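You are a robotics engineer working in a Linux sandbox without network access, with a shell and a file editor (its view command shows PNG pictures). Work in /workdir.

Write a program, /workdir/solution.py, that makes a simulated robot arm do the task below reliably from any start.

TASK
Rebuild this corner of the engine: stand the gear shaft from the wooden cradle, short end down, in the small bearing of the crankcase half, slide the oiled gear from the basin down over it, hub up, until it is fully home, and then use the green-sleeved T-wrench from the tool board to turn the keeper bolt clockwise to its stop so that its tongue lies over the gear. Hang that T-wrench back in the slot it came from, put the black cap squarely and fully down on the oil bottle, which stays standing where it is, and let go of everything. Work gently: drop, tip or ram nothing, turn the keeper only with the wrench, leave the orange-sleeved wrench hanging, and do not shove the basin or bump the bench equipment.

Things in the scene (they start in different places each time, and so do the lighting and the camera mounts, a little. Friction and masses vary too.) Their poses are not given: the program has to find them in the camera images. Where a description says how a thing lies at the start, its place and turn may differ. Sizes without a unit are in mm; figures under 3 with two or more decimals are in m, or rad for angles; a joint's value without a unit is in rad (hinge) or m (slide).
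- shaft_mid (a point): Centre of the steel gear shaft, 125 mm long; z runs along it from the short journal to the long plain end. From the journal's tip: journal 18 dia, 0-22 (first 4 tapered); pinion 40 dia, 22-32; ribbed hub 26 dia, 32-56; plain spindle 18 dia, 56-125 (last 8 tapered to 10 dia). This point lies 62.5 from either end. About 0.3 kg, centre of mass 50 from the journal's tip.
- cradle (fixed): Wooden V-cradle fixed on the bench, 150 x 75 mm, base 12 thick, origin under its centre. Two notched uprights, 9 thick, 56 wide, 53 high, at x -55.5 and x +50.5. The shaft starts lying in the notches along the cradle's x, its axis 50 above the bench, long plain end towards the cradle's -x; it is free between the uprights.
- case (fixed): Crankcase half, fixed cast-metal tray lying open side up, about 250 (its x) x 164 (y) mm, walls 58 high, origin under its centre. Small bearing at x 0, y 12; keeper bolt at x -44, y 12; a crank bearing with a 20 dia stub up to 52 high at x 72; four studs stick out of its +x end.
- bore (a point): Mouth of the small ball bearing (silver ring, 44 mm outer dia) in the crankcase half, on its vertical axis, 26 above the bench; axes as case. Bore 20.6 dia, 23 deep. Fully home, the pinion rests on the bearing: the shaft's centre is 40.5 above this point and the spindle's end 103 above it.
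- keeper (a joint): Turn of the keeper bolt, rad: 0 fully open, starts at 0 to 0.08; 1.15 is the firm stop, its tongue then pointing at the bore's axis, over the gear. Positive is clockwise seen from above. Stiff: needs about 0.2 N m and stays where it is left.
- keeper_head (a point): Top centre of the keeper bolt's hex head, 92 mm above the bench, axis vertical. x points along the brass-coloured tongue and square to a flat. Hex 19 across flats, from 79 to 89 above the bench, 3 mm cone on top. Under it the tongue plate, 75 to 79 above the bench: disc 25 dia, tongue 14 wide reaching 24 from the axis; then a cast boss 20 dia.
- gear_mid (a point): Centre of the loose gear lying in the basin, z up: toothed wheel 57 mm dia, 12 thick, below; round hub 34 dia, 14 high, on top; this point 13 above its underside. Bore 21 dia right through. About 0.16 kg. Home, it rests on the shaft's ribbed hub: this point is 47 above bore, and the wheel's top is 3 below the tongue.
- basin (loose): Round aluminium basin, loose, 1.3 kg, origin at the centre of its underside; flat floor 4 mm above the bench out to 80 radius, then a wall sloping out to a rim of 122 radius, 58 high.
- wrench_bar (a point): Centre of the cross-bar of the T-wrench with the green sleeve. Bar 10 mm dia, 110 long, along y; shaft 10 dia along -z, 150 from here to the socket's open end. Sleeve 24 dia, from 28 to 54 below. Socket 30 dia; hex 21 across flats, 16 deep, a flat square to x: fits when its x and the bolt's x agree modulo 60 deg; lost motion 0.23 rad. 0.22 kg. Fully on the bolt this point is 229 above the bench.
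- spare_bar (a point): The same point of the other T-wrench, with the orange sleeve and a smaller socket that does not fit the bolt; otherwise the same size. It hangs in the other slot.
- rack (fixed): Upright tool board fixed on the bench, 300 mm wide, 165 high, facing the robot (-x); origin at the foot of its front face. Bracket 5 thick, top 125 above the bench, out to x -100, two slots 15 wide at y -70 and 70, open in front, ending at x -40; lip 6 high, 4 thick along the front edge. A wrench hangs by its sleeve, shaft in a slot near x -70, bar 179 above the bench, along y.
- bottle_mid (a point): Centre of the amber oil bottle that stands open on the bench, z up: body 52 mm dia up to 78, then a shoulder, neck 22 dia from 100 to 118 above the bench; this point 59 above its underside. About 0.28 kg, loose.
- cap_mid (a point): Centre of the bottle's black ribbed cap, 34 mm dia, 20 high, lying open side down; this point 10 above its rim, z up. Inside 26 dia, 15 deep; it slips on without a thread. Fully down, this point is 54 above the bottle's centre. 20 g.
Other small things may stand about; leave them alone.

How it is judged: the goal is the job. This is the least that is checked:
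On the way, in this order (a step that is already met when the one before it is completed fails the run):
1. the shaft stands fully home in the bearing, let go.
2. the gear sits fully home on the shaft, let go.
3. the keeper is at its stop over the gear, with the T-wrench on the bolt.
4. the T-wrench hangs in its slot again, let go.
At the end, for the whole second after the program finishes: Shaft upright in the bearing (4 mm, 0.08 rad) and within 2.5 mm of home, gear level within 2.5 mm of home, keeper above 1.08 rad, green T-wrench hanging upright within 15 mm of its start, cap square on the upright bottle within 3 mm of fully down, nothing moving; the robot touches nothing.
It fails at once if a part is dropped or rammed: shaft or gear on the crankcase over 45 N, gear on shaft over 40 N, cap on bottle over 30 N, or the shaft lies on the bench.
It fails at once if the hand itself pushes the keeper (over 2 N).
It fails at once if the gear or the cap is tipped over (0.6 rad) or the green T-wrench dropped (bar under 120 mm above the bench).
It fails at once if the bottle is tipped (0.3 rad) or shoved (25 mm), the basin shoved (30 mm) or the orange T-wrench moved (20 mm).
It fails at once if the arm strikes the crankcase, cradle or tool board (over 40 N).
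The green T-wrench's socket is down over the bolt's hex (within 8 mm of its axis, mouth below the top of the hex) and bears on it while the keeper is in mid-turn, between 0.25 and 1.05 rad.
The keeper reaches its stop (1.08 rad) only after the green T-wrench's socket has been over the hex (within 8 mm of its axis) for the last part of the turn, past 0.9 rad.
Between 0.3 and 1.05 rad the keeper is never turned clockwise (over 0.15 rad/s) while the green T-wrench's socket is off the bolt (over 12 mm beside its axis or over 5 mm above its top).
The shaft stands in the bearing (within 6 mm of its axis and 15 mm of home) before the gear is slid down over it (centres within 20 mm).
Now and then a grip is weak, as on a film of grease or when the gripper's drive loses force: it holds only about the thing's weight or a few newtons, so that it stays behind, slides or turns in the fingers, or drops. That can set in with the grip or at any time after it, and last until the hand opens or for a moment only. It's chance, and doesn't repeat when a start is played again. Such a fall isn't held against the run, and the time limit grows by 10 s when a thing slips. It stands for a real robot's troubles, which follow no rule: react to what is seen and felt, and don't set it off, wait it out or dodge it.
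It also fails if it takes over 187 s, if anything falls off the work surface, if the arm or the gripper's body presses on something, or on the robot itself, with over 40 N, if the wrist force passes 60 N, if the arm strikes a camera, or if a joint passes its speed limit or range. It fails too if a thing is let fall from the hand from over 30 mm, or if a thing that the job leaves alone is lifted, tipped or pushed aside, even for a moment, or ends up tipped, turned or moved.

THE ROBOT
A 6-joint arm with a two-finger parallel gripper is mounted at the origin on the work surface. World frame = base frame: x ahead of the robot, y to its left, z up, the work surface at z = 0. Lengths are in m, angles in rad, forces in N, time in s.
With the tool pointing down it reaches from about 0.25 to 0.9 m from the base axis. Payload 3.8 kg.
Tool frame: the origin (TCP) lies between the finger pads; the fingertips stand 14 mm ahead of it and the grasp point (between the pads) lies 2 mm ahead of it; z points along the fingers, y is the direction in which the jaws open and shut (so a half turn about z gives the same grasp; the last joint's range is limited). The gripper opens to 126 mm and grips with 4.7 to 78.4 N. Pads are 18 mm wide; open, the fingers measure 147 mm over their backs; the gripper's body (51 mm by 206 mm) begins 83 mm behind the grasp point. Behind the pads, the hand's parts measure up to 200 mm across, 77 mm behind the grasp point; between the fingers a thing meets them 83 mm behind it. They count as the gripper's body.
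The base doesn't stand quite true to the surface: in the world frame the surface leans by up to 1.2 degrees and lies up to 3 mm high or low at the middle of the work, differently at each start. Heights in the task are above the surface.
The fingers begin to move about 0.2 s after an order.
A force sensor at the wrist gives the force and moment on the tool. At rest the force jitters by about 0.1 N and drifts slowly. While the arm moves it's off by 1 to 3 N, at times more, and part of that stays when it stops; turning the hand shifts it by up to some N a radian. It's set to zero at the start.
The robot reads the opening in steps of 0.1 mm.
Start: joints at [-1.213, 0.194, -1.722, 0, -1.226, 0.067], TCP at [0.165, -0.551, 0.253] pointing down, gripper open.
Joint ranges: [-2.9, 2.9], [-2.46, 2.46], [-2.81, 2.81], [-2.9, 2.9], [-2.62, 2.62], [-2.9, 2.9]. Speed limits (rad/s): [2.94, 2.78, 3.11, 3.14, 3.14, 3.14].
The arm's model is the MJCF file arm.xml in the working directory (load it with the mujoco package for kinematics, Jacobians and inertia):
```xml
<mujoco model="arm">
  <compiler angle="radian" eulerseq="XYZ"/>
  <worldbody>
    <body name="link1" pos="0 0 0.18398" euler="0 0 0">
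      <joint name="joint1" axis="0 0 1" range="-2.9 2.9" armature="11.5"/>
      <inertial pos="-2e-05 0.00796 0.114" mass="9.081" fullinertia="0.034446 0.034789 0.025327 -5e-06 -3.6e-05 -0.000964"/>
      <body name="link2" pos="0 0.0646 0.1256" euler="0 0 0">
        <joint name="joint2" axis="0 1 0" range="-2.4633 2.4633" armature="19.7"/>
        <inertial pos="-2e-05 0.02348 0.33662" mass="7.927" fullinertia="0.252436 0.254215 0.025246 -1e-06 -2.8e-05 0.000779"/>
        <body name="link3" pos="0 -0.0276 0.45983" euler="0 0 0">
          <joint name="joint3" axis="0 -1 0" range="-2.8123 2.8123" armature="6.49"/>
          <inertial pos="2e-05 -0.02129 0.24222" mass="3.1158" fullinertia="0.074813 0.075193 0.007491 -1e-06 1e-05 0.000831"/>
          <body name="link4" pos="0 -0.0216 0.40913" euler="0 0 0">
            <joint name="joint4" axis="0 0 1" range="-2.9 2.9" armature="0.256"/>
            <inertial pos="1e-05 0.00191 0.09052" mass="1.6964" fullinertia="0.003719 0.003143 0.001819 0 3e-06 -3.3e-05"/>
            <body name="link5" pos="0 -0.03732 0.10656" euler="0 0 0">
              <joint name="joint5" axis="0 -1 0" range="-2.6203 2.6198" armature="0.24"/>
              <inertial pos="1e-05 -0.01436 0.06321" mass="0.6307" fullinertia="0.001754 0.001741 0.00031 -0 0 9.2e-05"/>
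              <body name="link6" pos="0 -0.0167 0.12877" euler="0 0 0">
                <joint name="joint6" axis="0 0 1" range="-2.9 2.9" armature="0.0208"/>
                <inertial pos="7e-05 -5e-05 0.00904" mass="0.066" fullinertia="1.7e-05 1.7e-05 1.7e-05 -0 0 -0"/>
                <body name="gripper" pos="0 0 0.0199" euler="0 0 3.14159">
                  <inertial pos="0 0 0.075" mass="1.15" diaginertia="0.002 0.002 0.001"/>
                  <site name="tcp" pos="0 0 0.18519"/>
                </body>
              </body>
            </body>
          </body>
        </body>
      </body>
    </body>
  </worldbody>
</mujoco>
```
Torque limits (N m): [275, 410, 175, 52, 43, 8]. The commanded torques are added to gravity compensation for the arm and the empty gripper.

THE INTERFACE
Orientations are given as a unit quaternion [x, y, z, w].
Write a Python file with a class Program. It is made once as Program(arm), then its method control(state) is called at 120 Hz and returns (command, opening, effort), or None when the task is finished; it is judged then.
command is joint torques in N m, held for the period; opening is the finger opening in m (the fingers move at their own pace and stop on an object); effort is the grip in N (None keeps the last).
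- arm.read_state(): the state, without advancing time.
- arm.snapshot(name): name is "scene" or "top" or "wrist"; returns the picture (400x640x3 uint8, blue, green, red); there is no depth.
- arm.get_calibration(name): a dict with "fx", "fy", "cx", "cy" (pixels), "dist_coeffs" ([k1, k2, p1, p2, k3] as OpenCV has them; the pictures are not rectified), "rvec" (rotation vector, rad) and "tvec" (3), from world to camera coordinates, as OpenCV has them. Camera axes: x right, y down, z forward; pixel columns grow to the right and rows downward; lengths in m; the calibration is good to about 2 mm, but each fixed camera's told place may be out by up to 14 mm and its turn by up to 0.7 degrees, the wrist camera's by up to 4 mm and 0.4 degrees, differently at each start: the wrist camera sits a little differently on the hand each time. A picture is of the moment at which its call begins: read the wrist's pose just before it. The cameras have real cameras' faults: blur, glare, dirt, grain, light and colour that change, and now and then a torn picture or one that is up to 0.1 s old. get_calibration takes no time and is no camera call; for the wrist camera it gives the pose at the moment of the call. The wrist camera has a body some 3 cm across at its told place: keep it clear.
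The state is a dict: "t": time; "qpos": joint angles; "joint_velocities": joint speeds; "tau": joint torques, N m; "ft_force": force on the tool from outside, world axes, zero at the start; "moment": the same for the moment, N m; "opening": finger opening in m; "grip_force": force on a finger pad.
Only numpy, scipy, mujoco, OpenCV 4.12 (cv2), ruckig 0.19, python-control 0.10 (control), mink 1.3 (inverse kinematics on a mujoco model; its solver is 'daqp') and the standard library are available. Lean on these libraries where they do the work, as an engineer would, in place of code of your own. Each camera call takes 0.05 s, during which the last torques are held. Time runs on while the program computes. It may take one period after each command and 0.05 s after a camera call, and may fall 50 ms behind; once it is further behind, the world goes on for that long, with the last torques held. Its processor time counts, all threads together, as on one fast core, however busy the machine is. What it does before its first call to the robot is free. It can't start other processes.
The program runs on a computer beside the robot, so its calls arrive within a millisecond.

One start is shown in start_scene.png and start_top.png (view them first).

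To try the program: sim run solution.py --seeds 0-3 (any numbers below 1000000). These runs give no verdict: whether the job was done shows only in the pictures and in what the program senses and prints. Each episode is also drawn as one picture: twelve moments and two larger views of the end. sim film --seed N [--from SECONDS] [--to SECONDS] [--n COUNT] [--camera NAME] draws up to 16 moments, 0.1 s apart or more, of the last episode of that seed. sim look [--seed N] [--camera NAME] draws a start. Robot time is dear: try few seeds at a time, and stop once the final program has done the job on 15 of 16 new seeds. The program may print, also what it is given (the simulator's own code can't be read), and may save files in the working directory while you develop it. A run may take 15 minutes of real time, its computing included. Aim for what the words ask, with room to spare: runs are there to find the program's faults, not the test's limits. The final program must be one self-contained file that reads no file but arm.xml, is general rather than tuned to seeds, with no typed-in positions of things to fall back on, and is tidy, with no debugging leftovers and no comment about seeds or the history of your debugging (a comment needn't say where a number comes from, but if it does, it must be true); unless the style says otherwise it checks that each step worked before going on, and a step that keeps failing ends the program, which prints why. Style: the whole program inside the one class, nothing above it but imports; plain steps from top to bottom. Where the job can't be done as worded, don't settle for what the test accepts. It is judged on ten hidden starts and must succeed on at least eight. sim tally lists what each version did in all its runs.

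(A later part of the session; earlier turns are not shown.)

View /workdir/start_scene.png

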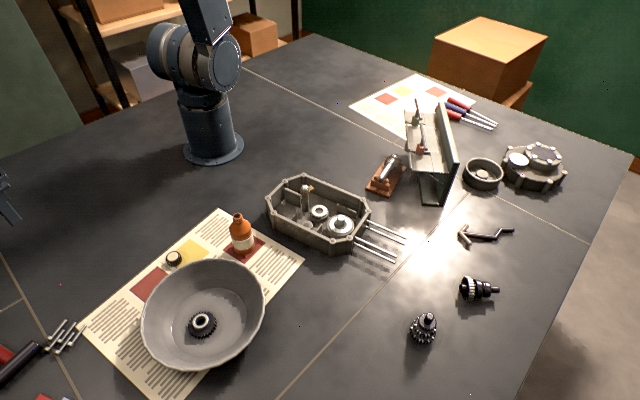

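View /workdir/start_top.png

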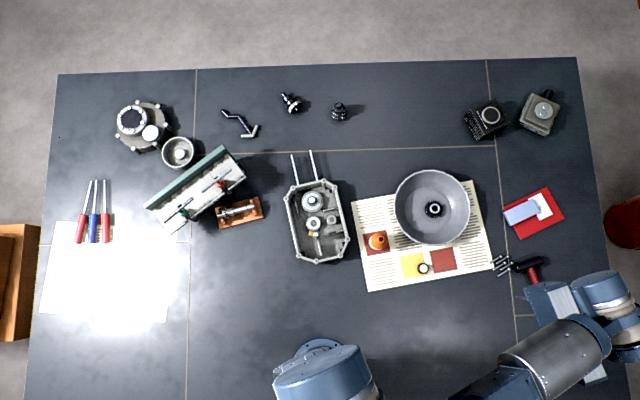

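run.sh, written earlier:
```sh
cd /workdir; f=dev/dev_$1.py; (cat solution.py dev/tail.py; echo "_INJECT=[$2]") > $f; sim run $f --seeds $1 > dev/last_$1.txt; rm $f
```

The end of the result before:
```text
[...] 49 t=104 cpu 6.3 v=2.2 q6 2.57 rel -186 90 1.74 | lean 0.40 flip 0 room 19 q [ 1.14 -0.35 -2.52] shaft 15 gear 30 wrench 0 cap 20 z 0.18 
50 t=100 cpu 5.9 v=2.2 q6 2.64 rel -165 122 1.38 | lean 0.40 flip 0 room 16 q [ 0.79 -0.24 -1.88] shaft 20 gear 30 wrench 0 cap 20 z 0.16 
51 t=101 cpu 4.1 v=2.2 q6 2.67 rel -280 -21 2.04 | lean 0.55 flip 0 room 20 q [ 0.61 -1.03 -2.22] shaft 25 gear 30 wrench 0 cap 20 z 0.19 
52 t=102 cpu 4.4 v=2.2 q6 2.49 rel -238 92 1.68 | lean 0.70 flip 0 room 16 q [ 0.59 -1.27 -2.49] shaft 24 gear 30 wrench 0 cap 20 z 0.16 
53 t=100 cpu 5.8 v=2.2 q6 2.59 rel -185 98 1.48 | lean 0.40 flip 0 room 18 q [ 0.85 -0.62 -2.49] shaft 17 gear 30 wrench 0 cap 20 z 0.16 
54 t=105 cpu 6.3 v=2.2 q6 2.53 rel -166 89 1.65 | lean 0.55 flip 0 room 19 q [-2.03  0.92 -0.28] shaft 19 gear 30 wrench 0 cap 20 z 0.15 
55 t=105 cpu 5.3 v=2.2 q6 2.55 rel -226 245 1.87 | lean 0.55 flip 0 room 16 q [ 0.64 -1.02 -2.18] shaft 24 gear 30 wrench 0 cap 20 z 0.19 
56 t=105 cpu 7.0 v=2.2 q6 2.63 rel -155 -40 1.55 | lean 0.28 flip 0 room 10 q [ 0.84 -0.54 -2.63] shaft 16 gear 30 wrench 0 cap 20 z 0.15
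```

```bash
cd /workdir && cat -n solution.py | sed -n 1,520p
```

```bash
cd /workdir && cat dev/run.sh dev/tail.py; sim tally; wc solution.py
```

```text
     1	from collections import deque
     2	from itertools import product
     3	from types import SimpleNamespace
     4	
     5	import cv2
     6	import mink
     7	import mujoco
     8	import numpy as np
     9	import ruckig
    10	from numpy.linalg import inv, norm
    11	from scipy import fft
    12	from scipy.interpolate import make_interp_spline
    13	
    14	
    15	class Program:
    16	    """Rebuilds the engine corner: shaft, gear, keeper bolt, T-wrench, bottle cap.
    17	
    18	    job() lists the steps. Whatever takes time is a generator that yields once per control
    19	    period. Poses are 4x4 matrices in the bench frame (the world frame, leant and raised to
    20	    match the work surface). Shapes are written in mm, everything else in m, rad and N.
    21	    """
    22	
    23	    DT = 1 / 120
    24	    TRIES = 4
    25	    DOWN = np.diag([1.0, -1.0, -1.0, 1.0])
    26	    UP = np.array([0.0, 0.0, 1.0])
    27	    BANDWIDTH = np.array([40, 40, 42, 50, 50, 55.0])
    28	    DRY_FRICTION = np.array([17, 27, 10.5, 3.7, 2.75, 0.52])
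    29	    VISCOUS_FRICTION = np.array([20, 22, 7, 1, 1, 0.33])
    30	    TORQUE_LIMIT = np.array([275, 410, 175, 52, 43, 8.0])
    31	    JOINT_SPEED = np.array([1.1, 1.0, 1.2, 1.6, 1.6, 2.2])
    32	    KEEPER_STOP = 1.15
    33	    GRIP_FORCE = {"shaft": 60, "gear": 50, "wrench": 60, "cap": 20}
    34	    # The ways a loose part can rest on the bench and be picked up: its centre's height and its turn about y.
    35	    RESTING = {"shaft": [(0.0161, 1.70)], "gear": [(0.015, 0)], "wrench": [(0.150, 0), (0.0114, 1.596)], "cap": [(0.010, 0)]}
    36	    # Least share of a part's outline that must lie on edges in the pictures for it to count as seen.
    37	    SEEN = {"shaft": 0.36, "gear": 0.26, "wrench": 0.3, "cap": 0.3}
    38	
    39	    class Setback(Exception):
    40	        """A try at a step went wrong; the step may be tried again."""
    41	
    42	    class Stop(Exception):
    43	        """The job can't go on."""
    44	
    45	    def __init__(self, arm):
    46	        cv2.setNumThreads(1)
    47	        self.arm = arm
    48	        self.model = mujoco.MjModel.from_xml_path("arm.xml")
    49	        self.model.opt.gravity[:] = 0  # the robot makes up for gravity itself
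    50	        self.model.opt.disableflags |= mujoco.mjtDisableBit.mjDSBL_CONSTRAINT
    51	        self.data = mujoco.MjData(self.model)
    52	        self.ik = mink.Configuration(self.model)
    53	        self.ik_task = mink.FrameTask("tcp", "site", 1.0, 0.3)
    54	        self.build_solids()
    55	        self.build_outlines()
    56	        self.cal = np.zeros(9)  # camera shift (3) and turn (3) on the hand, bench height and lean (2)
    57	        self.things = {"bench": np.eye(4)}
    58	        self.strays = []
    59	        self.hook = None  # the green wrench's exact pose at the start
    60	        self.held = None  # name of the part in the fingers
    61	        self.in_hand = None  # its pose in the tool frame
    62	        self.weakened = False  # the grip force has sagged since the fingers closed
    63	        self.over_rest = False  # the part is still right over a place where it can be put back
    64	        self.opening, self.effort = 0.126, 30
    65	        self.wrenches = deque(maxlen=60)
    66	        self.steps = None
    67	
    68	    # ------------------------------------------------------------------ the job
    69	
    70	    def job(self):
    71	        yield from self.persist("find the things", self.find_things)
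    72	        yield from self.persist("calibrate on the crankcase", self.calibrate_on_case)
    73	        yield from self.persist("stand the shaft in the bearing", self.fit_shaft)
    74	        yield from self.persist("slide the gear home", self.fit_gear)
    75	        yield from self.persist("turn the keeper and hang up the wrench", self.turn_keeper)
    76	        yield from self.persist("cap the bottle", self.cap_bottle)
    77	        yield from self.pause(0.3)
    78	        self.say("finished")
    79	
    80	    def persist(self, what, step):
    81	        """Try a step until it works. Each step starts from whatever state the last try left."""
    82	        for _ in range(self.TRIES):
    83	            self.say(what)
    84	            try:
    85	                return (yield from step())
    86	            except self.Setback as setback:
    87	                self.say(f"setback: {setback}")
    88	                why = setback
    89	            yield from self.halt()
    90	            yield from self.ease_off()
    91	        raise self.Stop(f"could not {what}: {why}")
    92	
    93	    def find_things(self):
    94	        yield from self.sweep_bench()
    95	        all_round = np.radians(np.arange(0, 360, 3))
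    96	        for name, height, yaws, cell in (
    97	            ("case", 0, all_round, 0.003), ("rack", 0, all_round, 0.003),
    98	            ("cradle", 0, all_round[:60], 0.003), ("basin", 0, [0], 0.003),
    99	            ("gear", 0.017, [0], 0.0015), ("bottle", 0.059, [0], 0.0015), ("cap", 0.010, [0], 0.0015),
   100	        ):
   101	            fits = self.detect(name, self.survey, self.pose((0, 0, height)), yaws, cell)
   102	            score, self.things[name] = max(fits, key=lambda fit: fit[0])
   103	            self.require(score > 0.6, f"the {name} is not found")
   104	            if name in ("case", "basin"):
   105	                self.calibrate({n: self.survey for n in self.things if n in self.outlines}, (6, 4, 3, 2))
   106	
   107	    def calibrate_on_case(self):
   108	        """Close pictures from different sides fix the camera's mount and the crankcase together."""
   109	        case = self.things["case"]
   110	        views = []
   111	        for yaw, lean in ((1.57, 0), (1.2, 0.55), (0, -0.45), (-1.2, 0.55), (-1.57, 0)):
   112	            yaws = self.yaw(case) + yaw + np.array([0, 0.3, -0.3])
   113	            views.append((yield from self.look_at(self.at(case, (0, 0, 50)), 0.28, yaws, lean)))
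   114	        groups = {name: self.survey for name in ("rack", "cradle", "basin", "bottle")}
   115	        self.calibrate({**groups, "case": self.survey + views}, (5, 3, 2, 1.5))
   116	        self.require(self.refine("case", views, self.things["case"], (1, 1, 0, 0, 0, 0.01))[1] > 0.3,
   117	                     "the crankcase does not match its close pictures")
   118	        self.keeper = self.read_keeper(views)
   119	        self.find_strays(self.survey + views)
   120	        self.things["shaft"] = self.things["cradle"] @ self.pose((0, 0, 0.05), (0, -np.pi / 2, 0))
   121	        self.things["wrench"] = self.green_slot()
   122	        self.origins = {name: self.things[name] for name in self.GRIP_FORCE}
   123	
   124	    def fit_shaft(self):
   125	        home, yaws = self.home("shaft"), np.radians(np.arange(0, 360, 15))
   126	        if not self.held:
   127	            yield from self.locate("shaft")
   128	            if self.is_at("shaft", home):
   129	                return
   130	            if self.upright("shaft"):
   131	                grasp = self.top_grasp("shaft", 0.04, 0.018, ("case",))
   132	            else:
   133	                grasp = self.lying_grasp("shaft", (0.015, 0.023), 0.018, home, yaws[::2])
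   134	            yield from self.pick("shaft", grasp, 0.018, 0.035)
   135	        yield from self.carry_to(home, 0.068, yaws)
   136	        yield from self.seat(home, entry=0.022, force=7)
   137	        yield from self.let_go(0.06)
   138	        yield from self.locate("shaft")
   139	        self.require(self.is_at("shaft", home), "the shaft does not stand home in the bearing")
   140	
   141	    def fit_gear(self):
   142	        home = self.home("gear")
   143	        if not self.held:
   144	            yield from self.locate("gear")
   145	            if self.is_at("gear", home):
   146	                return
   147	            yield from self.pick("gear", self.top_grasp("gear", 0.0155, 0.034, ("basin", "shaft", "case")), 0.034, 0.045)
   148	        # The fingers go down on either side of the line through the keeper bolt.
   149	        yield from self.carry_to(home, 0.085, np.array([0, np.pi]) - self.yaw(self.in_hand))
   150	        yield from self.seat(home, entry=0.069, force=7)
   151	        yield from self.let_go(0.085)
   152	        yield from self.locate("gear")
   153	        self.require(self.is_at("gear", home), "the gear does not sit home on the shaft")
   154	
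   155	    def turn_keeper(self):
   156	        if not self.held:
   157	            yield from self.take_wrench()
   158	        if self.keeper < self.KEEPER_STOP - 0.05:
   159	            yield from self.drive_keeper()
   160	        yield from self.hang_wrench()
   161	        views = yield from self.look_twice(self.at(self.things["case"], (-35, 12, 79)), 0.26, 0.25)
   162	        self.keeper = self.read_keeper(views)
   163	        self.require(self.keeper > self.KEEPER_STOP - 0.05, f"the keeper stands at {self.keeper:.2f} rad")
   164	
   165	    def cap_bottle(self):
   166	        if not self.held:
   167	            yield from self.locate_bottle()
   168	            yield from self.locate("cap")
   169	            if self.is_at("cap", self.home("cap")):
   170	                return
   171	            yield from self.pick("cap", self.top_grasp("cap", 0.008, 0.034, ("basin",)), 0.034, 0.025)
   172	        home = self.home("cap")
   173	        yield from self.carry_to(home, 0.032, np.radians(np.arange(0, 360, 20)))
   174	        yield from self.seat(home, entry=0.015, force=4)
   175	        yield from self.let_go(0.05)
   176	        yield from self.locate("cap")
   177	        self.require(self.is_at("cap", home), "the cap does not sit down on the bottle")
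   178	
   179	    def home(self, name):
   180	        """Where a part belongs; for the wrench, fully on the bolt with its flats in line."""
   181	        case = self.things["case"]
   182	        if name == "shaft":
   183	            return case @ self.pose((0, 0.012, 0.0665))
   184	        if name == "gear":
   185	            return case @ self.pose((0, 0.012, 0.073))
   186	        if name == "wrench":
   187	            return case @ self.pose((-0.044, 0.012, 0.229), (0, 0, self.KEEPER_STOP - self.keeper))
   188	        return self.things["bottle"] @ self.pose((0, 0, 0.054))
   189	
   190	    def is_at(self, name, place, sideways=0.004):
   191	        off = self.things[name][:3, 3] - place[:3, 3]
   192	        return self.upright(name) and norm(off[:2]) < sideways and abs(off[2]) < 0.0025
   193	
   194	    def upright(self, name):
   195	        return self.things[name][2, 2] > 0.9
   196	
   197	    # ------------------------------------------------------------------ finding the parts
   198	
   199	    def sweep_bench(self):
   200	        """Overlapping pictures from high up that cover the space in front of the robot."""
   201	        self.survey = []
   202	        for x, y in ((0.42, -0.32), (0.60, -0.22), (0.42, 0), (0.42, 0.32), (0.60, 0.25)):
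   203	            yield from self.travel(self.choose([self.pose((x, y, 0.42)) @ self.DOWN])[1])
   204	            self.survey.append((yield from self.look()))
   205	
   206	    def find_strays(self, views):
   207	        """Other small things that stand about: lone patches of bench over which no picture shows free space."""
   208	        cell = 0.005
   209	        x, y = np.meshgrid(np.arange(0.2, 0.85, cell), np.arange(-0.6, 0.6, cell), indexing="ij")
   210	        filled, layers = np.ones(x.size, bool), []
   211	        for z in (0.01, 0.03, 0.05, 0.07):
   212	            seen = 0
   213	            for view in views:
   214	                pixels = self.project(inv(self.camera(view)), np.c_[x.ravel(), y.ravel(), np.full(x.size, z)])
   215	                u, v = np.clip(pixels, 0, (639, 399)).astype(int).T
   216	                filled, seen = filled & (view.plain[v, u] == 0), seen + view.free[v, u]
   217	            layers.append((filled & (seen > 1)).reshape(x.shape))
   218	        count, patches = cv2.connectedComponents(cv2.dilate(layers[0].astype(np.uint8), np.ones((4, 4))))
   219	        self.strays = []
   220	        for patch in (patches == label for label in range(1, count)):
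   221	            tall = patch & layers[-1]
   222	            if tall.sum() > 25 and patch.sum() < 600:
   223	                spot = np.array([[x[tall].mean(), y[tall].mean(), 0.05, 0]])
   224	                if all(self.distance(spot, *thing) > 0.045 for thing in self.things.items()):
   225	                    self.strays.append(self.pose((*spot[0, :2], 0)))
   226	                    self.note("stray", self.strays[-1], (int(tall.sum()), int(patch.sum())))
   227	
   228	    def locate_bottle(self):
   229	        bottle = self.things["bottle"]
   230	        views = yield from self.look_twice(self.at(bottle, (0, 0, 59)), 0.22, 0.2)
   231	        self.things["bottle"], score = self.refine("bottle", views, bottle, (5, 5, 0.7, 0, 0, 0))
   232	        self.note("bottle", inv(bottle) @ self.things["bottle"], score)
   233	        self.require(score > 0.2, "the bottle's neck is not seen")
   234	
   235	    def locate(self, name):
   236	        """Look closely at the resting place nearest to where a part was last; failing that, hunt for it."""
   237	        last = self.things[name]
   238	        places = [place for place in (self.home(name), self.origins[name]) if norm((place - last)[:2, 3]) < 0.04]
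   239	        if places:
   240	            # The wrench may rest anywhere along its slot, and turned any way.
   241	            place = self.pose((*last[:2, 3], places[0][2, 3]), (0, 0, self.yaw(last))) if name == "wrench" else places[0]
   242	            self.things[name] = place
   243	            views = yield from self.look_twice(place[:3, 3], 0.26, 0.5 if place[2, 3] > 0.06 else 0)
   244	            if self.recognise(name, views, place):
   245	                return
   246	        else:
   247	            height, tip = self.RESTING[name][0]
   248	            self.things[name] = self.pose((*last[:2, 3], height), (0, tip, 0))
   249	            views = yield from self.look_twice((*last[:2, 3], 0), 0.4, 0)
   250	        self.say(f"hunting for the {name}")
   251	        found = self.find_loose(name, views)
   252	        if found is None:
   253	            yield from self.sweep_bench()
   254	            found = self.find_loose(name, self.survey)
   255	        self.require(found is not None, f"the {name} is not found lying where and as it can be picked up")
   256	        self.things[name] = found
   257	        lying_wrench = name == "wrench" and not self.upright(name)
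   258	        views = yield from self.look_twice(self.at(found, (0, 0, -60 * lying_wrench)), 0.26, 0.3)
   259	        spread = (4, 4, 2, 0.04, 0.04, 0 if name in ("gear", "cap") else 0.06)
   260	        self.things[name], score = self.refine_widely(self.whole(name), views, found, spread)
< truncated lines 261-293 >
...l(self.distance(foot, fixed, self.things[fixed]) > 0.005 for fixed in ("case", "cradle", "rack")):
   294	                return pose
   295	
   296	    @staticmethod
   297	    def whole(name):
   298	        """The outline of a part that is clear of its rest; the bracket hides much of the hanging wrench."""
   299	        return "whole wrench" if name == "wrench" else name
   300	
   301	    def green_slot(self):
   302	        """About where the wrench with the green sleeve hangs."""
   303	        slots = [self.things["rack"] @ self.pose((-0.07, y, 0.179)) for y in (-0.07, 0.07)]
   304	        green = [self.colour(self.ring(10, -40), self.survey, slot) @ (0, 1, -1) for slot in slots]
   305	        self.note("green", np.eye(4), green)
   306	        self.require(max(green) - min(green) > 0.025, "can't tell the green sleeve from the orange one")
   307	        return slots[int(np.argmax(green))]
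   308	
   309	    # ------------------------------------------------------------------ taking the parts
   310	
   311	    def top_grasp(self, name, height, width, touch, yaws=np.radians(np.arange(0, 360, 15))):
   312	        """A grasp from straight above with the TCP `height` over the part's centre."""
   313	        grasps = [self.things[name] @ self.pose((0, 0, height), (0, 0, yaw)) @ self.DOWN for yaw in yaws]
   314	        return self.choose(grasps, opening=width + 0.016, touch=(name, *touch), approach=0.05)
   315	
   316	    def lying_grasp(self, name, spots, width, home, yaws):
   317	        """A grasp on a lying shaft or wrench at one of the `spots` along it. The hand leans towards the
   318	        part's top end, so that it can stand it up at `home`, and rolls about it to keep clear of things."""
   319	        part, opening = self.things[name], width + 0.016
   320	        on_bench = part[2, 3] < 0.03
   321	        side = np.cross(self.UP, part[:3, 2])
   322	        level = np.eye(4)
   323	        level[:3] = np.c_[-part[:3, 2], side / norm(side), np.cross(side, part[:3, 2]) / norm(side), part[:3, 3]]
   324	        # Lean, flip (the hand's camera then sees little of the part), and how much each is disliked.
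   325	        stances = [(lean, flip, 2.1 - 3 * lean + 3.5 * flip) for lean in (0.7, 0.55, 0.4, 0.28) for flip in (0, 1)]
   326	        grasps, costs = [], []
   327	        for (lean, flip, cost), spot, shallow in product(stances, spots, (0.0075,) if on_bench else (0, 0.0065)):
   328	            grip = self.pose((-spot, 0, 0)) @ self.turn(1, lean) @ self.pose((0, 0, -shallow), (0, 0, flip * np.pi))
   329	            placings = [home @ self.turn(2, yaw) @ inv(part) @ level @ grip for yaw in yaws]
   330	            rooms = sorted(((self.clearance(hand, opening, (name,)), hand) for hand in placings), key=lambda pair: -pair[0])
   331	            room = next((room for room, hand in rooms if self.postures(hand)), 0)
   332	            for roll in np.arange(-0.8, 0.81, 0.05) if room > 0.005 else ():
   333	                grasps.append(level @ self.turn(0, roll) @ grip)
   334	                costs.append(cost + abs(roll) * (1 + 20 * on_bench) + 60 * shallow + 250 * max(0.014 - room, 0))
   335	        return self.choose(grasps, costs, opening, (name, "bench") if on_bench else (name,), approach=0.05)
   336	
   337	    def pick(self, name, grasp, width, lift):
   338	        """Close on a part and lift it. If the grip is felt or seen to give, put the part back."""
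   339	        yield from self.set_fingers(width + 0.016)
   340	        hand, q = grasp
   341	        yield from self.travel(self.solve_ik(hand @ self.pose((0, 0, -0.05)), q, 8))
   342	        yield from self.move(hand, 0.08, max_force=10)
   343	        self.opening, self.effort = 0.0, self.GRIP_FORCE[name]
   344	        yield from self.wait_for(lambda: self.state["grip_force"] > 0.9 * self.effort, 0.8)
   345	        yield from self.pause(0.1)
   346	        self.held, self.grip_width, self.weakened = name, self.state["opening"], False
   347	        self.in_hand = inv(self.hand()) @ self.things[name]
   348	        self.in_hand[1, 3] = 0  # the jaws centre the part
   349	        self.note("grip", self.in_hand, (self.grip_width, self.state["grip_force"]))
   350	        if abs(self.grip_width - width) > 0.004:
   351	            self.grip_width = width
   352	            yield from self.let_go(0.05)
   353	            raise self.Setback(f"the fingers missed the {name}")
   354	        yield from self.while_over_rest(self.lift(lift))
   355	
   356	    def lift(self, height):
   357	        yield from self.move(self.pose((0, 0, height)) @ self.aim(), 0.05, max_force=14)
   358	        self.require(not (yield from self.check_hold()), f"the {self.held} has moved in the fingers")
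   359	
   360	    def while_over_rest(self, action):
   361	        """Do something that starts with the held part at rest. If it goes wrong, put the part back there."""
   362	        rest, self.over_rest = self.aim(), True
   363	        try:
   364	            yield from action
   365	        except self.Setback:
   366	            self.over_rest = False
   367	            yield from self.halt()
   368	            if self.held:
   369	                # Down until the part touches, then on with a light grip in which it can settle.
   370	                for self.effort in (self.effort, 6):
   371	                    yield from self.press(self.aim()[2, 3] - rest[2, 3] - 0.0035, 5)
   372	                yield from self.let_go(0.05)
   373	            raise
   374	        self.over_rest = False
   375	
   376	    def check_hold(self):
   377	        """Whether the wrist camera shows that the part has slid or turned in the fingers; if so, in_hand is corrected."""
   378	        view = yield from self.look()
   379	        hand, name = self.hand(), self.whole(self.held)
   380	
   381	        def fit(x, z, pivot, spread, reaches):
   382	            start = hand @ self.pose((x, 0, z), (0, pivot, 0)) @ self.in_hand
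   383	            pose, score = self.refine(name, [view], start, spread, reaches, frame=hand)
   384	            pose = inv(hand) @ pose
   385	            return pose, score - 0.06 * norm(self.rotation(pose @ inv(self.in_hand)))  # a big turn needs more proof
   386	
   387	        _, unmoved = fit(0, 0, 0, (0.7, 0.4, 1, 0, 0.005, 0), (2, 1.5))
   388	        starts = list(product((-0.004, 0, 0.004), (0, 0.006, 0.012), (0,))) + [(0, 0, -0.07), (0, 0, 0.07)]
   389	        if self.weakened or unmoved < 0.3:
   390	            slides = np.outer((0, 0.008, 0.016, 0.026), -self.in_hand[:3, 2])
   391	            pivots = np.arange(-1.6, 1.61, 0.1) if self.held == "shaft" else np.arange(-0.3, 0.31, 0.05)
   392	            starts += [(*(self.turn(1, pivot)[:3, :3] @ slide)[::2], pivot) for slide in slides for pivot in pivots]
   393	        pose, moved = max((fit(*start, (3, 0.4, 3, 0, 0.05, 0), (4, 2, 1.5)) for start in starts), key=lambda fit: fit[1])
   394	        self.note("hold", pose @ inv(self.in_hand), (unmoved, moved, self.weakened))
   395	        has_moved = moved > max(0.34, unmoved + (0.04 if self.weakened else 0.14))
   396	        if has_moved:
   397	            self.in_hand = pose
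   398	        return has_moved
   399	
   400	    # ------------------------------------------------------------------ putting the parts in place
   401	
   402	    def carry_to(self, home, height, yaws, then=0.0):
   403	        """Bring the held part to `height` above its home, turned by the handiest of `yaws`."""
   404	        for _ in range(3):
   405	            hands = [home @ self.turn(2, yaw) @ inv(self.in_hand) for yaw in yaws]
   406	            hand, q = self.choose(hands, opening=self.grip_width + 0.016, carrying=False, then=then)
   407	            yield from self.travel(self.solve_ik(self.pose((0, 0, height)) @ hand, q, 8))
   408	            if not (yield from self.check_hold()):
   409	                return
   410	            self.say(f"the {self.held} has moved in the fingers")
   411	
   412	    def seat(self, home, entry, force):
   413	        """Lower the held part to its home. `entry` is its height over home where it can first snag;
   414	        if it does, try again a little to the side, first the way it can slide in the fingers."""
   415	        hover, across = self.aim(), self.aim()[:3, 1]
   416	        along = np.cross(across, self.UP)
   417	        for offset in (0 * along, 0.003 * along, -0.003 * along, 0.003 * across, -0.003 * across, 0.006 * along, -0.006 * along):
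   418	            start = self.aim()
   419	            start[:3, 3] += home[:3, 3] + offset + (entry + 0.005) * self.UP - (start @ self.in_hand)[:3, 3]
   420	            yield from self.move(start, 0.04 if self.weakened else 0.08, max_force=8)
   421	            yield from self.press(entry + 0.005, force, snag=0.017)
   422	            if self.weakened:
   423	                yield from self.check_hold()
   424	            above = (self.hand() @ self.in_hand)[2, 3] - home[2, 3]
   425	            self.note("seat", inv(home) @ self.hand() @ self.in_hand, offset)
   426	            if above < min(0.45 * entry, 0.014):
   427	                return
   428	            yield from self.move(self.pose((0, 0, entry + 0.005 - above)) @ self.aim(), 0.04)
   429	        yield from self.move(hover, 0.08)
   430	        raise self.Setback(f"the {self.held} sticks {1000 * above:.0f} mm above its seat")
   431	
   432	    def let_go(self, back):
   433	        self.things[self.held], self.held = self.hand() @ self.in_hand, None
   434	        yield from self.move(self.pose((0, 0, 0.0002)) @ self.aim(), 0.01)
   435	        yield from self.set_fingers(self.grip_width + 0.016)
   436	        yield from self.move(self.aim() @ self.pose((0, 0, -back)), 0.12, max_force=10)
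   437	
   438	    # ------------------------------------------------------------------ the T-wrench
   439	
   440	    def slot_way(self):
   441	        """The wrench's poses on its way off the board: over the lip, out of the slot, clear of the bracket."""
   442	        rack = self.things["rack"]
   443	        x, y, _ = (inv(rack) @ self.hook)[:3, 3]
   444	        y = np.clip(y, np.copysign(0.07, y) - 0.001, np.copysign(0.07, y) + 0.001)
   445	        spots = ((x, y, 0.217), (-0.128, y, 0.217), (-0.132, y, 0.295))
   446	        return [self.pose(rack[:3] @ (*spot, 1), (0, 0, self.yaw(self.hook))) for spot in spots]
   447	
   448	    def take_wrench(self):
   449	        """Take the wrench by its bar, from its slot or the bolt. A fallen one is first stood on the bolt."""
   450	        yield from self.locate("wrench")
   451	        if self.hook is None:
   452	            self.hook = self.things["wrench"]
   453	        if not self.upright("wrench"):
   454	            home, yaws = self.home("wrench"), np.arange(6) * np.pi / 3
   455	            yield from self.pick("wrench", self.lying_grasp("wrench", (-0.041,), 0.024, home, yaws), 0.024, 0.035)
   456	            yield from self.carry_to(home, 0.062, yaws)
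   457	            yield from self.seat(home, entry=0.013, force=7)
   458	            yield from self.let_go(0.06)
   459	            yield from self.locate("wrench")
   460	        hanging = norm((self.things["wrench"] - self.hook)[:2, 3]) < 0.04
   461	        grasp = self.top_grasp("wrench", -0.006, 0.010, ("rack",), (np.pi / 2, -np.pi / 2))
   462	        yield from self.pick("wrench", grasp, 0.010, 0.038 if hanging else 0.064)
   463	        for spot in self.slot_way()[1:] if hanging else ():
   464	            yield from self.move(self.pose(spot[:3, 3] - (self.aim() @ self.in_hand)[:3, 3]) @ self.aim(), 0.1, max_force=10)
   465	
   466	    def drive_keeper(self):
   467	        yield from self.carry_to(self.home("wrench"), 0.062, np.arange(6) * np.pi / 3, then=-1.65)
   468	        yield from self.seat(self.home("wrench"), entry=0.013, force=7)
   469	        yield from self.while_over_rest(self.turn_bolt())
   470	        self.require(self.keeper > self.KEEPER_STOP - 0.05, f"the keeper has stalled at {self.keeper:.2f} rad")
   471	
   472	    def turn_bolt(self):
   473	        """Turn clockwise to the stop, take the load off the socket, and draw it off the bolt."""
   474	        yield from self.move(self.pose((0, 0, 0.001)) @ self.aim(), 0.01)
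   475	        yield from self.twist()
   476	        yield from self.move(self.aim() @ self.turn(2, -0.28), 0.02)
   477	        yield from self.lift(0.064)
   478	
   479	    def hang_wrench(self):
   480	        ways = [self.turn(2, yaw) for yaw in (0, np.pi)]
   481	        over_slot, outside, clear = self.slot_way()
   482	        for _ in range(3):
   483	            hand, q = self.choose([clear @ way @ inv(self.in_hand) for way in ways])
   484	            yield from self.travel(q)
   485	            if not (yield from self.check_hold()):
   486	                break
   487	        grip = inv(clear) @ hand
   488	        for spot in (outside, over_slot, self.pose((0, 0, 0.02 if self.weakened else 0.008)) @ self.hook):
   489	            yield from self.move(spot @ grip, 0.08, max_force=8)
   490	        yield from self.press((self.hand() @ self.in_hand)[2, 3] - self.hook[2, 3], 4)
   491	        self.note("hung", inv(self.hook) @ self.hand() @ self.in_hand, 0)
   492	        yield from self.let_go(0.05)
   493	        if not (self.recognise("wrench", [(yield from self.look())], self.hook) and self.is_at("wrench", self.hook)):
   494	            yield from self.locate("wrench")
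   495	        self.require(self.is_at("wrench", self.hook, 0.010), "the wrench does not hang in its slot")
   496	
   497	    def read_keeper(self, views):
   498	        """The keeper's turn, from the edges of its tongue."""
   499	        bolt = self.things["case"] @ self.pose((-0.044, 0.012, 0))
   500	        fits = [self.refine("tongue", views, bolt @ self.turn(2, yaw), (0.5, 0.5, 0, 0, 0, 0.15), (3, 2, 1.5))
   501	                for yaw in np.linspace(0, self.KEEPER_STOP, 8)]
   502	        tongue, score = max(fits, key=lambda fit: fit[1])
   503	        self.note("keeper", inv(bolt) @ tongue, (score, self.KEEPER_STOP - self.yaw(inv(bolt) @ tongue)))
   504	        self.require(score > 0.25, "the keeper's tongue is not seen")
   505	        return self.KEEPER_STOP - self.yaw(inv(bolt) @ tongue)
   506	
   507	    # ------------------------------------------------------------------ motion
   508	
   509	    def control(self, state):
   510	        self.state = state
   511	        self.wrenches.append(np.r_[state["ft_force"], state["moment"]])
   512	        if self.steps is None:
   513	            self.q = self.last_q = state["qpos"].copy()
   514	            self.last_speed, self.integral = np.zeros(6), np.zeros(6)
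   515	            self.set_up_camera()
   516	            self.steps = self.job()
   517	        try:
   518	            resting = next(self.steps)
   519	        except StopIteration:
   520	            return None
```

```text
cd /workdir; f=dev/dev_$1.py; (cat solution.py dev/tail.py; echo "_INJECT=[$2]") > $f; sim run $f --seeds $1 > dev/last_$1.txt; rm $f


import pickle as _pk, time as _tm, traceback as _tb
np.set_printoptions(precision=2, suppress=True, linewidth=200, legacy='1.25')
_Base = Program
class Program(_Base):
    def __init__(s, arm):
        super().__init__(arm); s._log=[]; s._pics=[]; s._ev=[]; s._fits=[]; s._t0={}; s._done=set()
    def note(s, what, pose, extra):
        def f(e): return '(%s)'%' '.join(map(f,e)) if isinstance(e,(tuple,list)) else ('%.3f'%e if isinstance(e,float) else str(e))
        s.say('    %s %s %s %s'%(what, (pose[:3,3]*1e3).round(1), s.rotation(pose).round(3).tolist(), f(extra)))
    def job(s):
        try: yield from super().job()
        except s.Stop as e:
            s.say('STOP %s'%e)
    def say(s, text): s._ev.append((s.state['t'],text)); super().say(text)
    def make_view(s, picture, state):
        v=super().make_view(picture,state); v.idx=len(s._pics)
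        s._pics.append(dict(pic=picture,state=state,things=dict(s.things),held=s.held,in_hand=s.in_hand,cal=s.cal.copy())); return v
    def refine(s,name,views,start,*a,**k):
        r=super().refine(name,views,start,*a,**k); s._fits.append((s.state['t'],name,[v.idx for v in views],start,r[0],r[1],s.cal.copy())); return r
    def control(s, st):
        try: r=super().control(st)
        except Exception: print(_tb.format_exc()); r=None
        if r is not None and s.held:
            s._t0.setdefault(s.held,st['t'])
            for name,t,dur,kind in _INJECT:
                if name==s.held and t<st['t']-s._t0[name]<t+dur and not (name,t) in s._done:
                    r=(r[0],s.grip_width+.006,r[2]) if kind=='drop' else (r[0],r[1],4.7); s._on=(name,t)
        elif getattr(s,'_on',None): s._done.add(s._on)
        s._log.append(np.r_[st['t'],s.q,st['qpos'],st['ft_force'],st['moment'],st['opening'],st['grip_force'],s.opening,['','shaft','gear','wrench','cap'].index(s.held or '')])
        if r is None or (st['t']>180 and not hasattr(s,'_sv')):
            s._sv=1
            c=s.things.get('case',np.eye(4)); fn='/workdir/data/r_%d.pkl'%(_tm.time_ns()//10**6%10**9); print('saved',fn)
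            _pk.dump(dict(log=np.array(s._log),pics=s._pics,ev=s._ev,fits=s._fits,cal=s.cal,things=s.things,lens=s.lens,mount=s.mount,rect=s.arm.get_calibration('wrist')),open(fn,'wb'))
        return r
versions 1-4: 16 runs
version 5, dev/dev.py: 1 runs, on seeds 1; peak wrist force 6 N, highest fall 0 mm, largest shift of a thing to be left alone 2 mm
version 6, dev/dev.py: 6 runs, on seeds 10-15; peak wrist force 6 N, highest fall 29 mm, largest shift of a thing to be left alone 0 mm
version 7, dev/dev.py: 6 runs, on seeds 10-15; peak wrist force 6 N, highest fall 49 mm, largest shift of a thing to be left alone 0 mm
version 8, dev/dev_11-13.py: 3 runs, on seeds 11-13; peak wrist force 9 N, highest fall 0 mm, largest shift of a thing to be left alone 0 mm
version 9, dev/dev_15.py: 1 runs, on seeds 15; peak wrist force 3 N, highest fall 0 mm, largest shift of a thing to be left alone 0 mm
version 10, dev/dev_12.py: 1 runs, on seeds 12; peak wrist force 3 N, highest fall 0 mm, largest shift of a thing to be left alone 0 mm
version 11, dev/dev_16.py: 1 runs, on seeds 16; peak wrist force 3 N, highest fall 0 mm, largest shift of a thing to be left alone 0 mm
version 12, dev/dev_17.py: 1 runs, on seeds 17; peak wrist force 3 N, highest fall 0 mm, largest shift of a thing to be left alone 0 mm
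version 13, dev/dev_15.py: 1 runs, on seeds 15; peak wrist force 5 N, highest fall 728 mm, largest shift of a thing to be left alone 0 mm
version 14, dev/dev_16.py: 1 runs, on seeds 16; peak wrist force 6 N, highest fall 79 mm, largest shift of a thing to be left alone 69 mm
version 15, dev/dev_12.py: 1 runs, on seeds 12; peak wrist force 12 N, highest fall 70 mm, largest shift of a thing to be left alone 0 mm
version 16, dev/dev_17.py: 1 runs, on seeds 17; peak wrist force 12 N, highest fall 0 mm, largest shift of a thing to be left alone 0 mm
The program as it stands hasn't run.
 1194  8176 67145 solution.py
```

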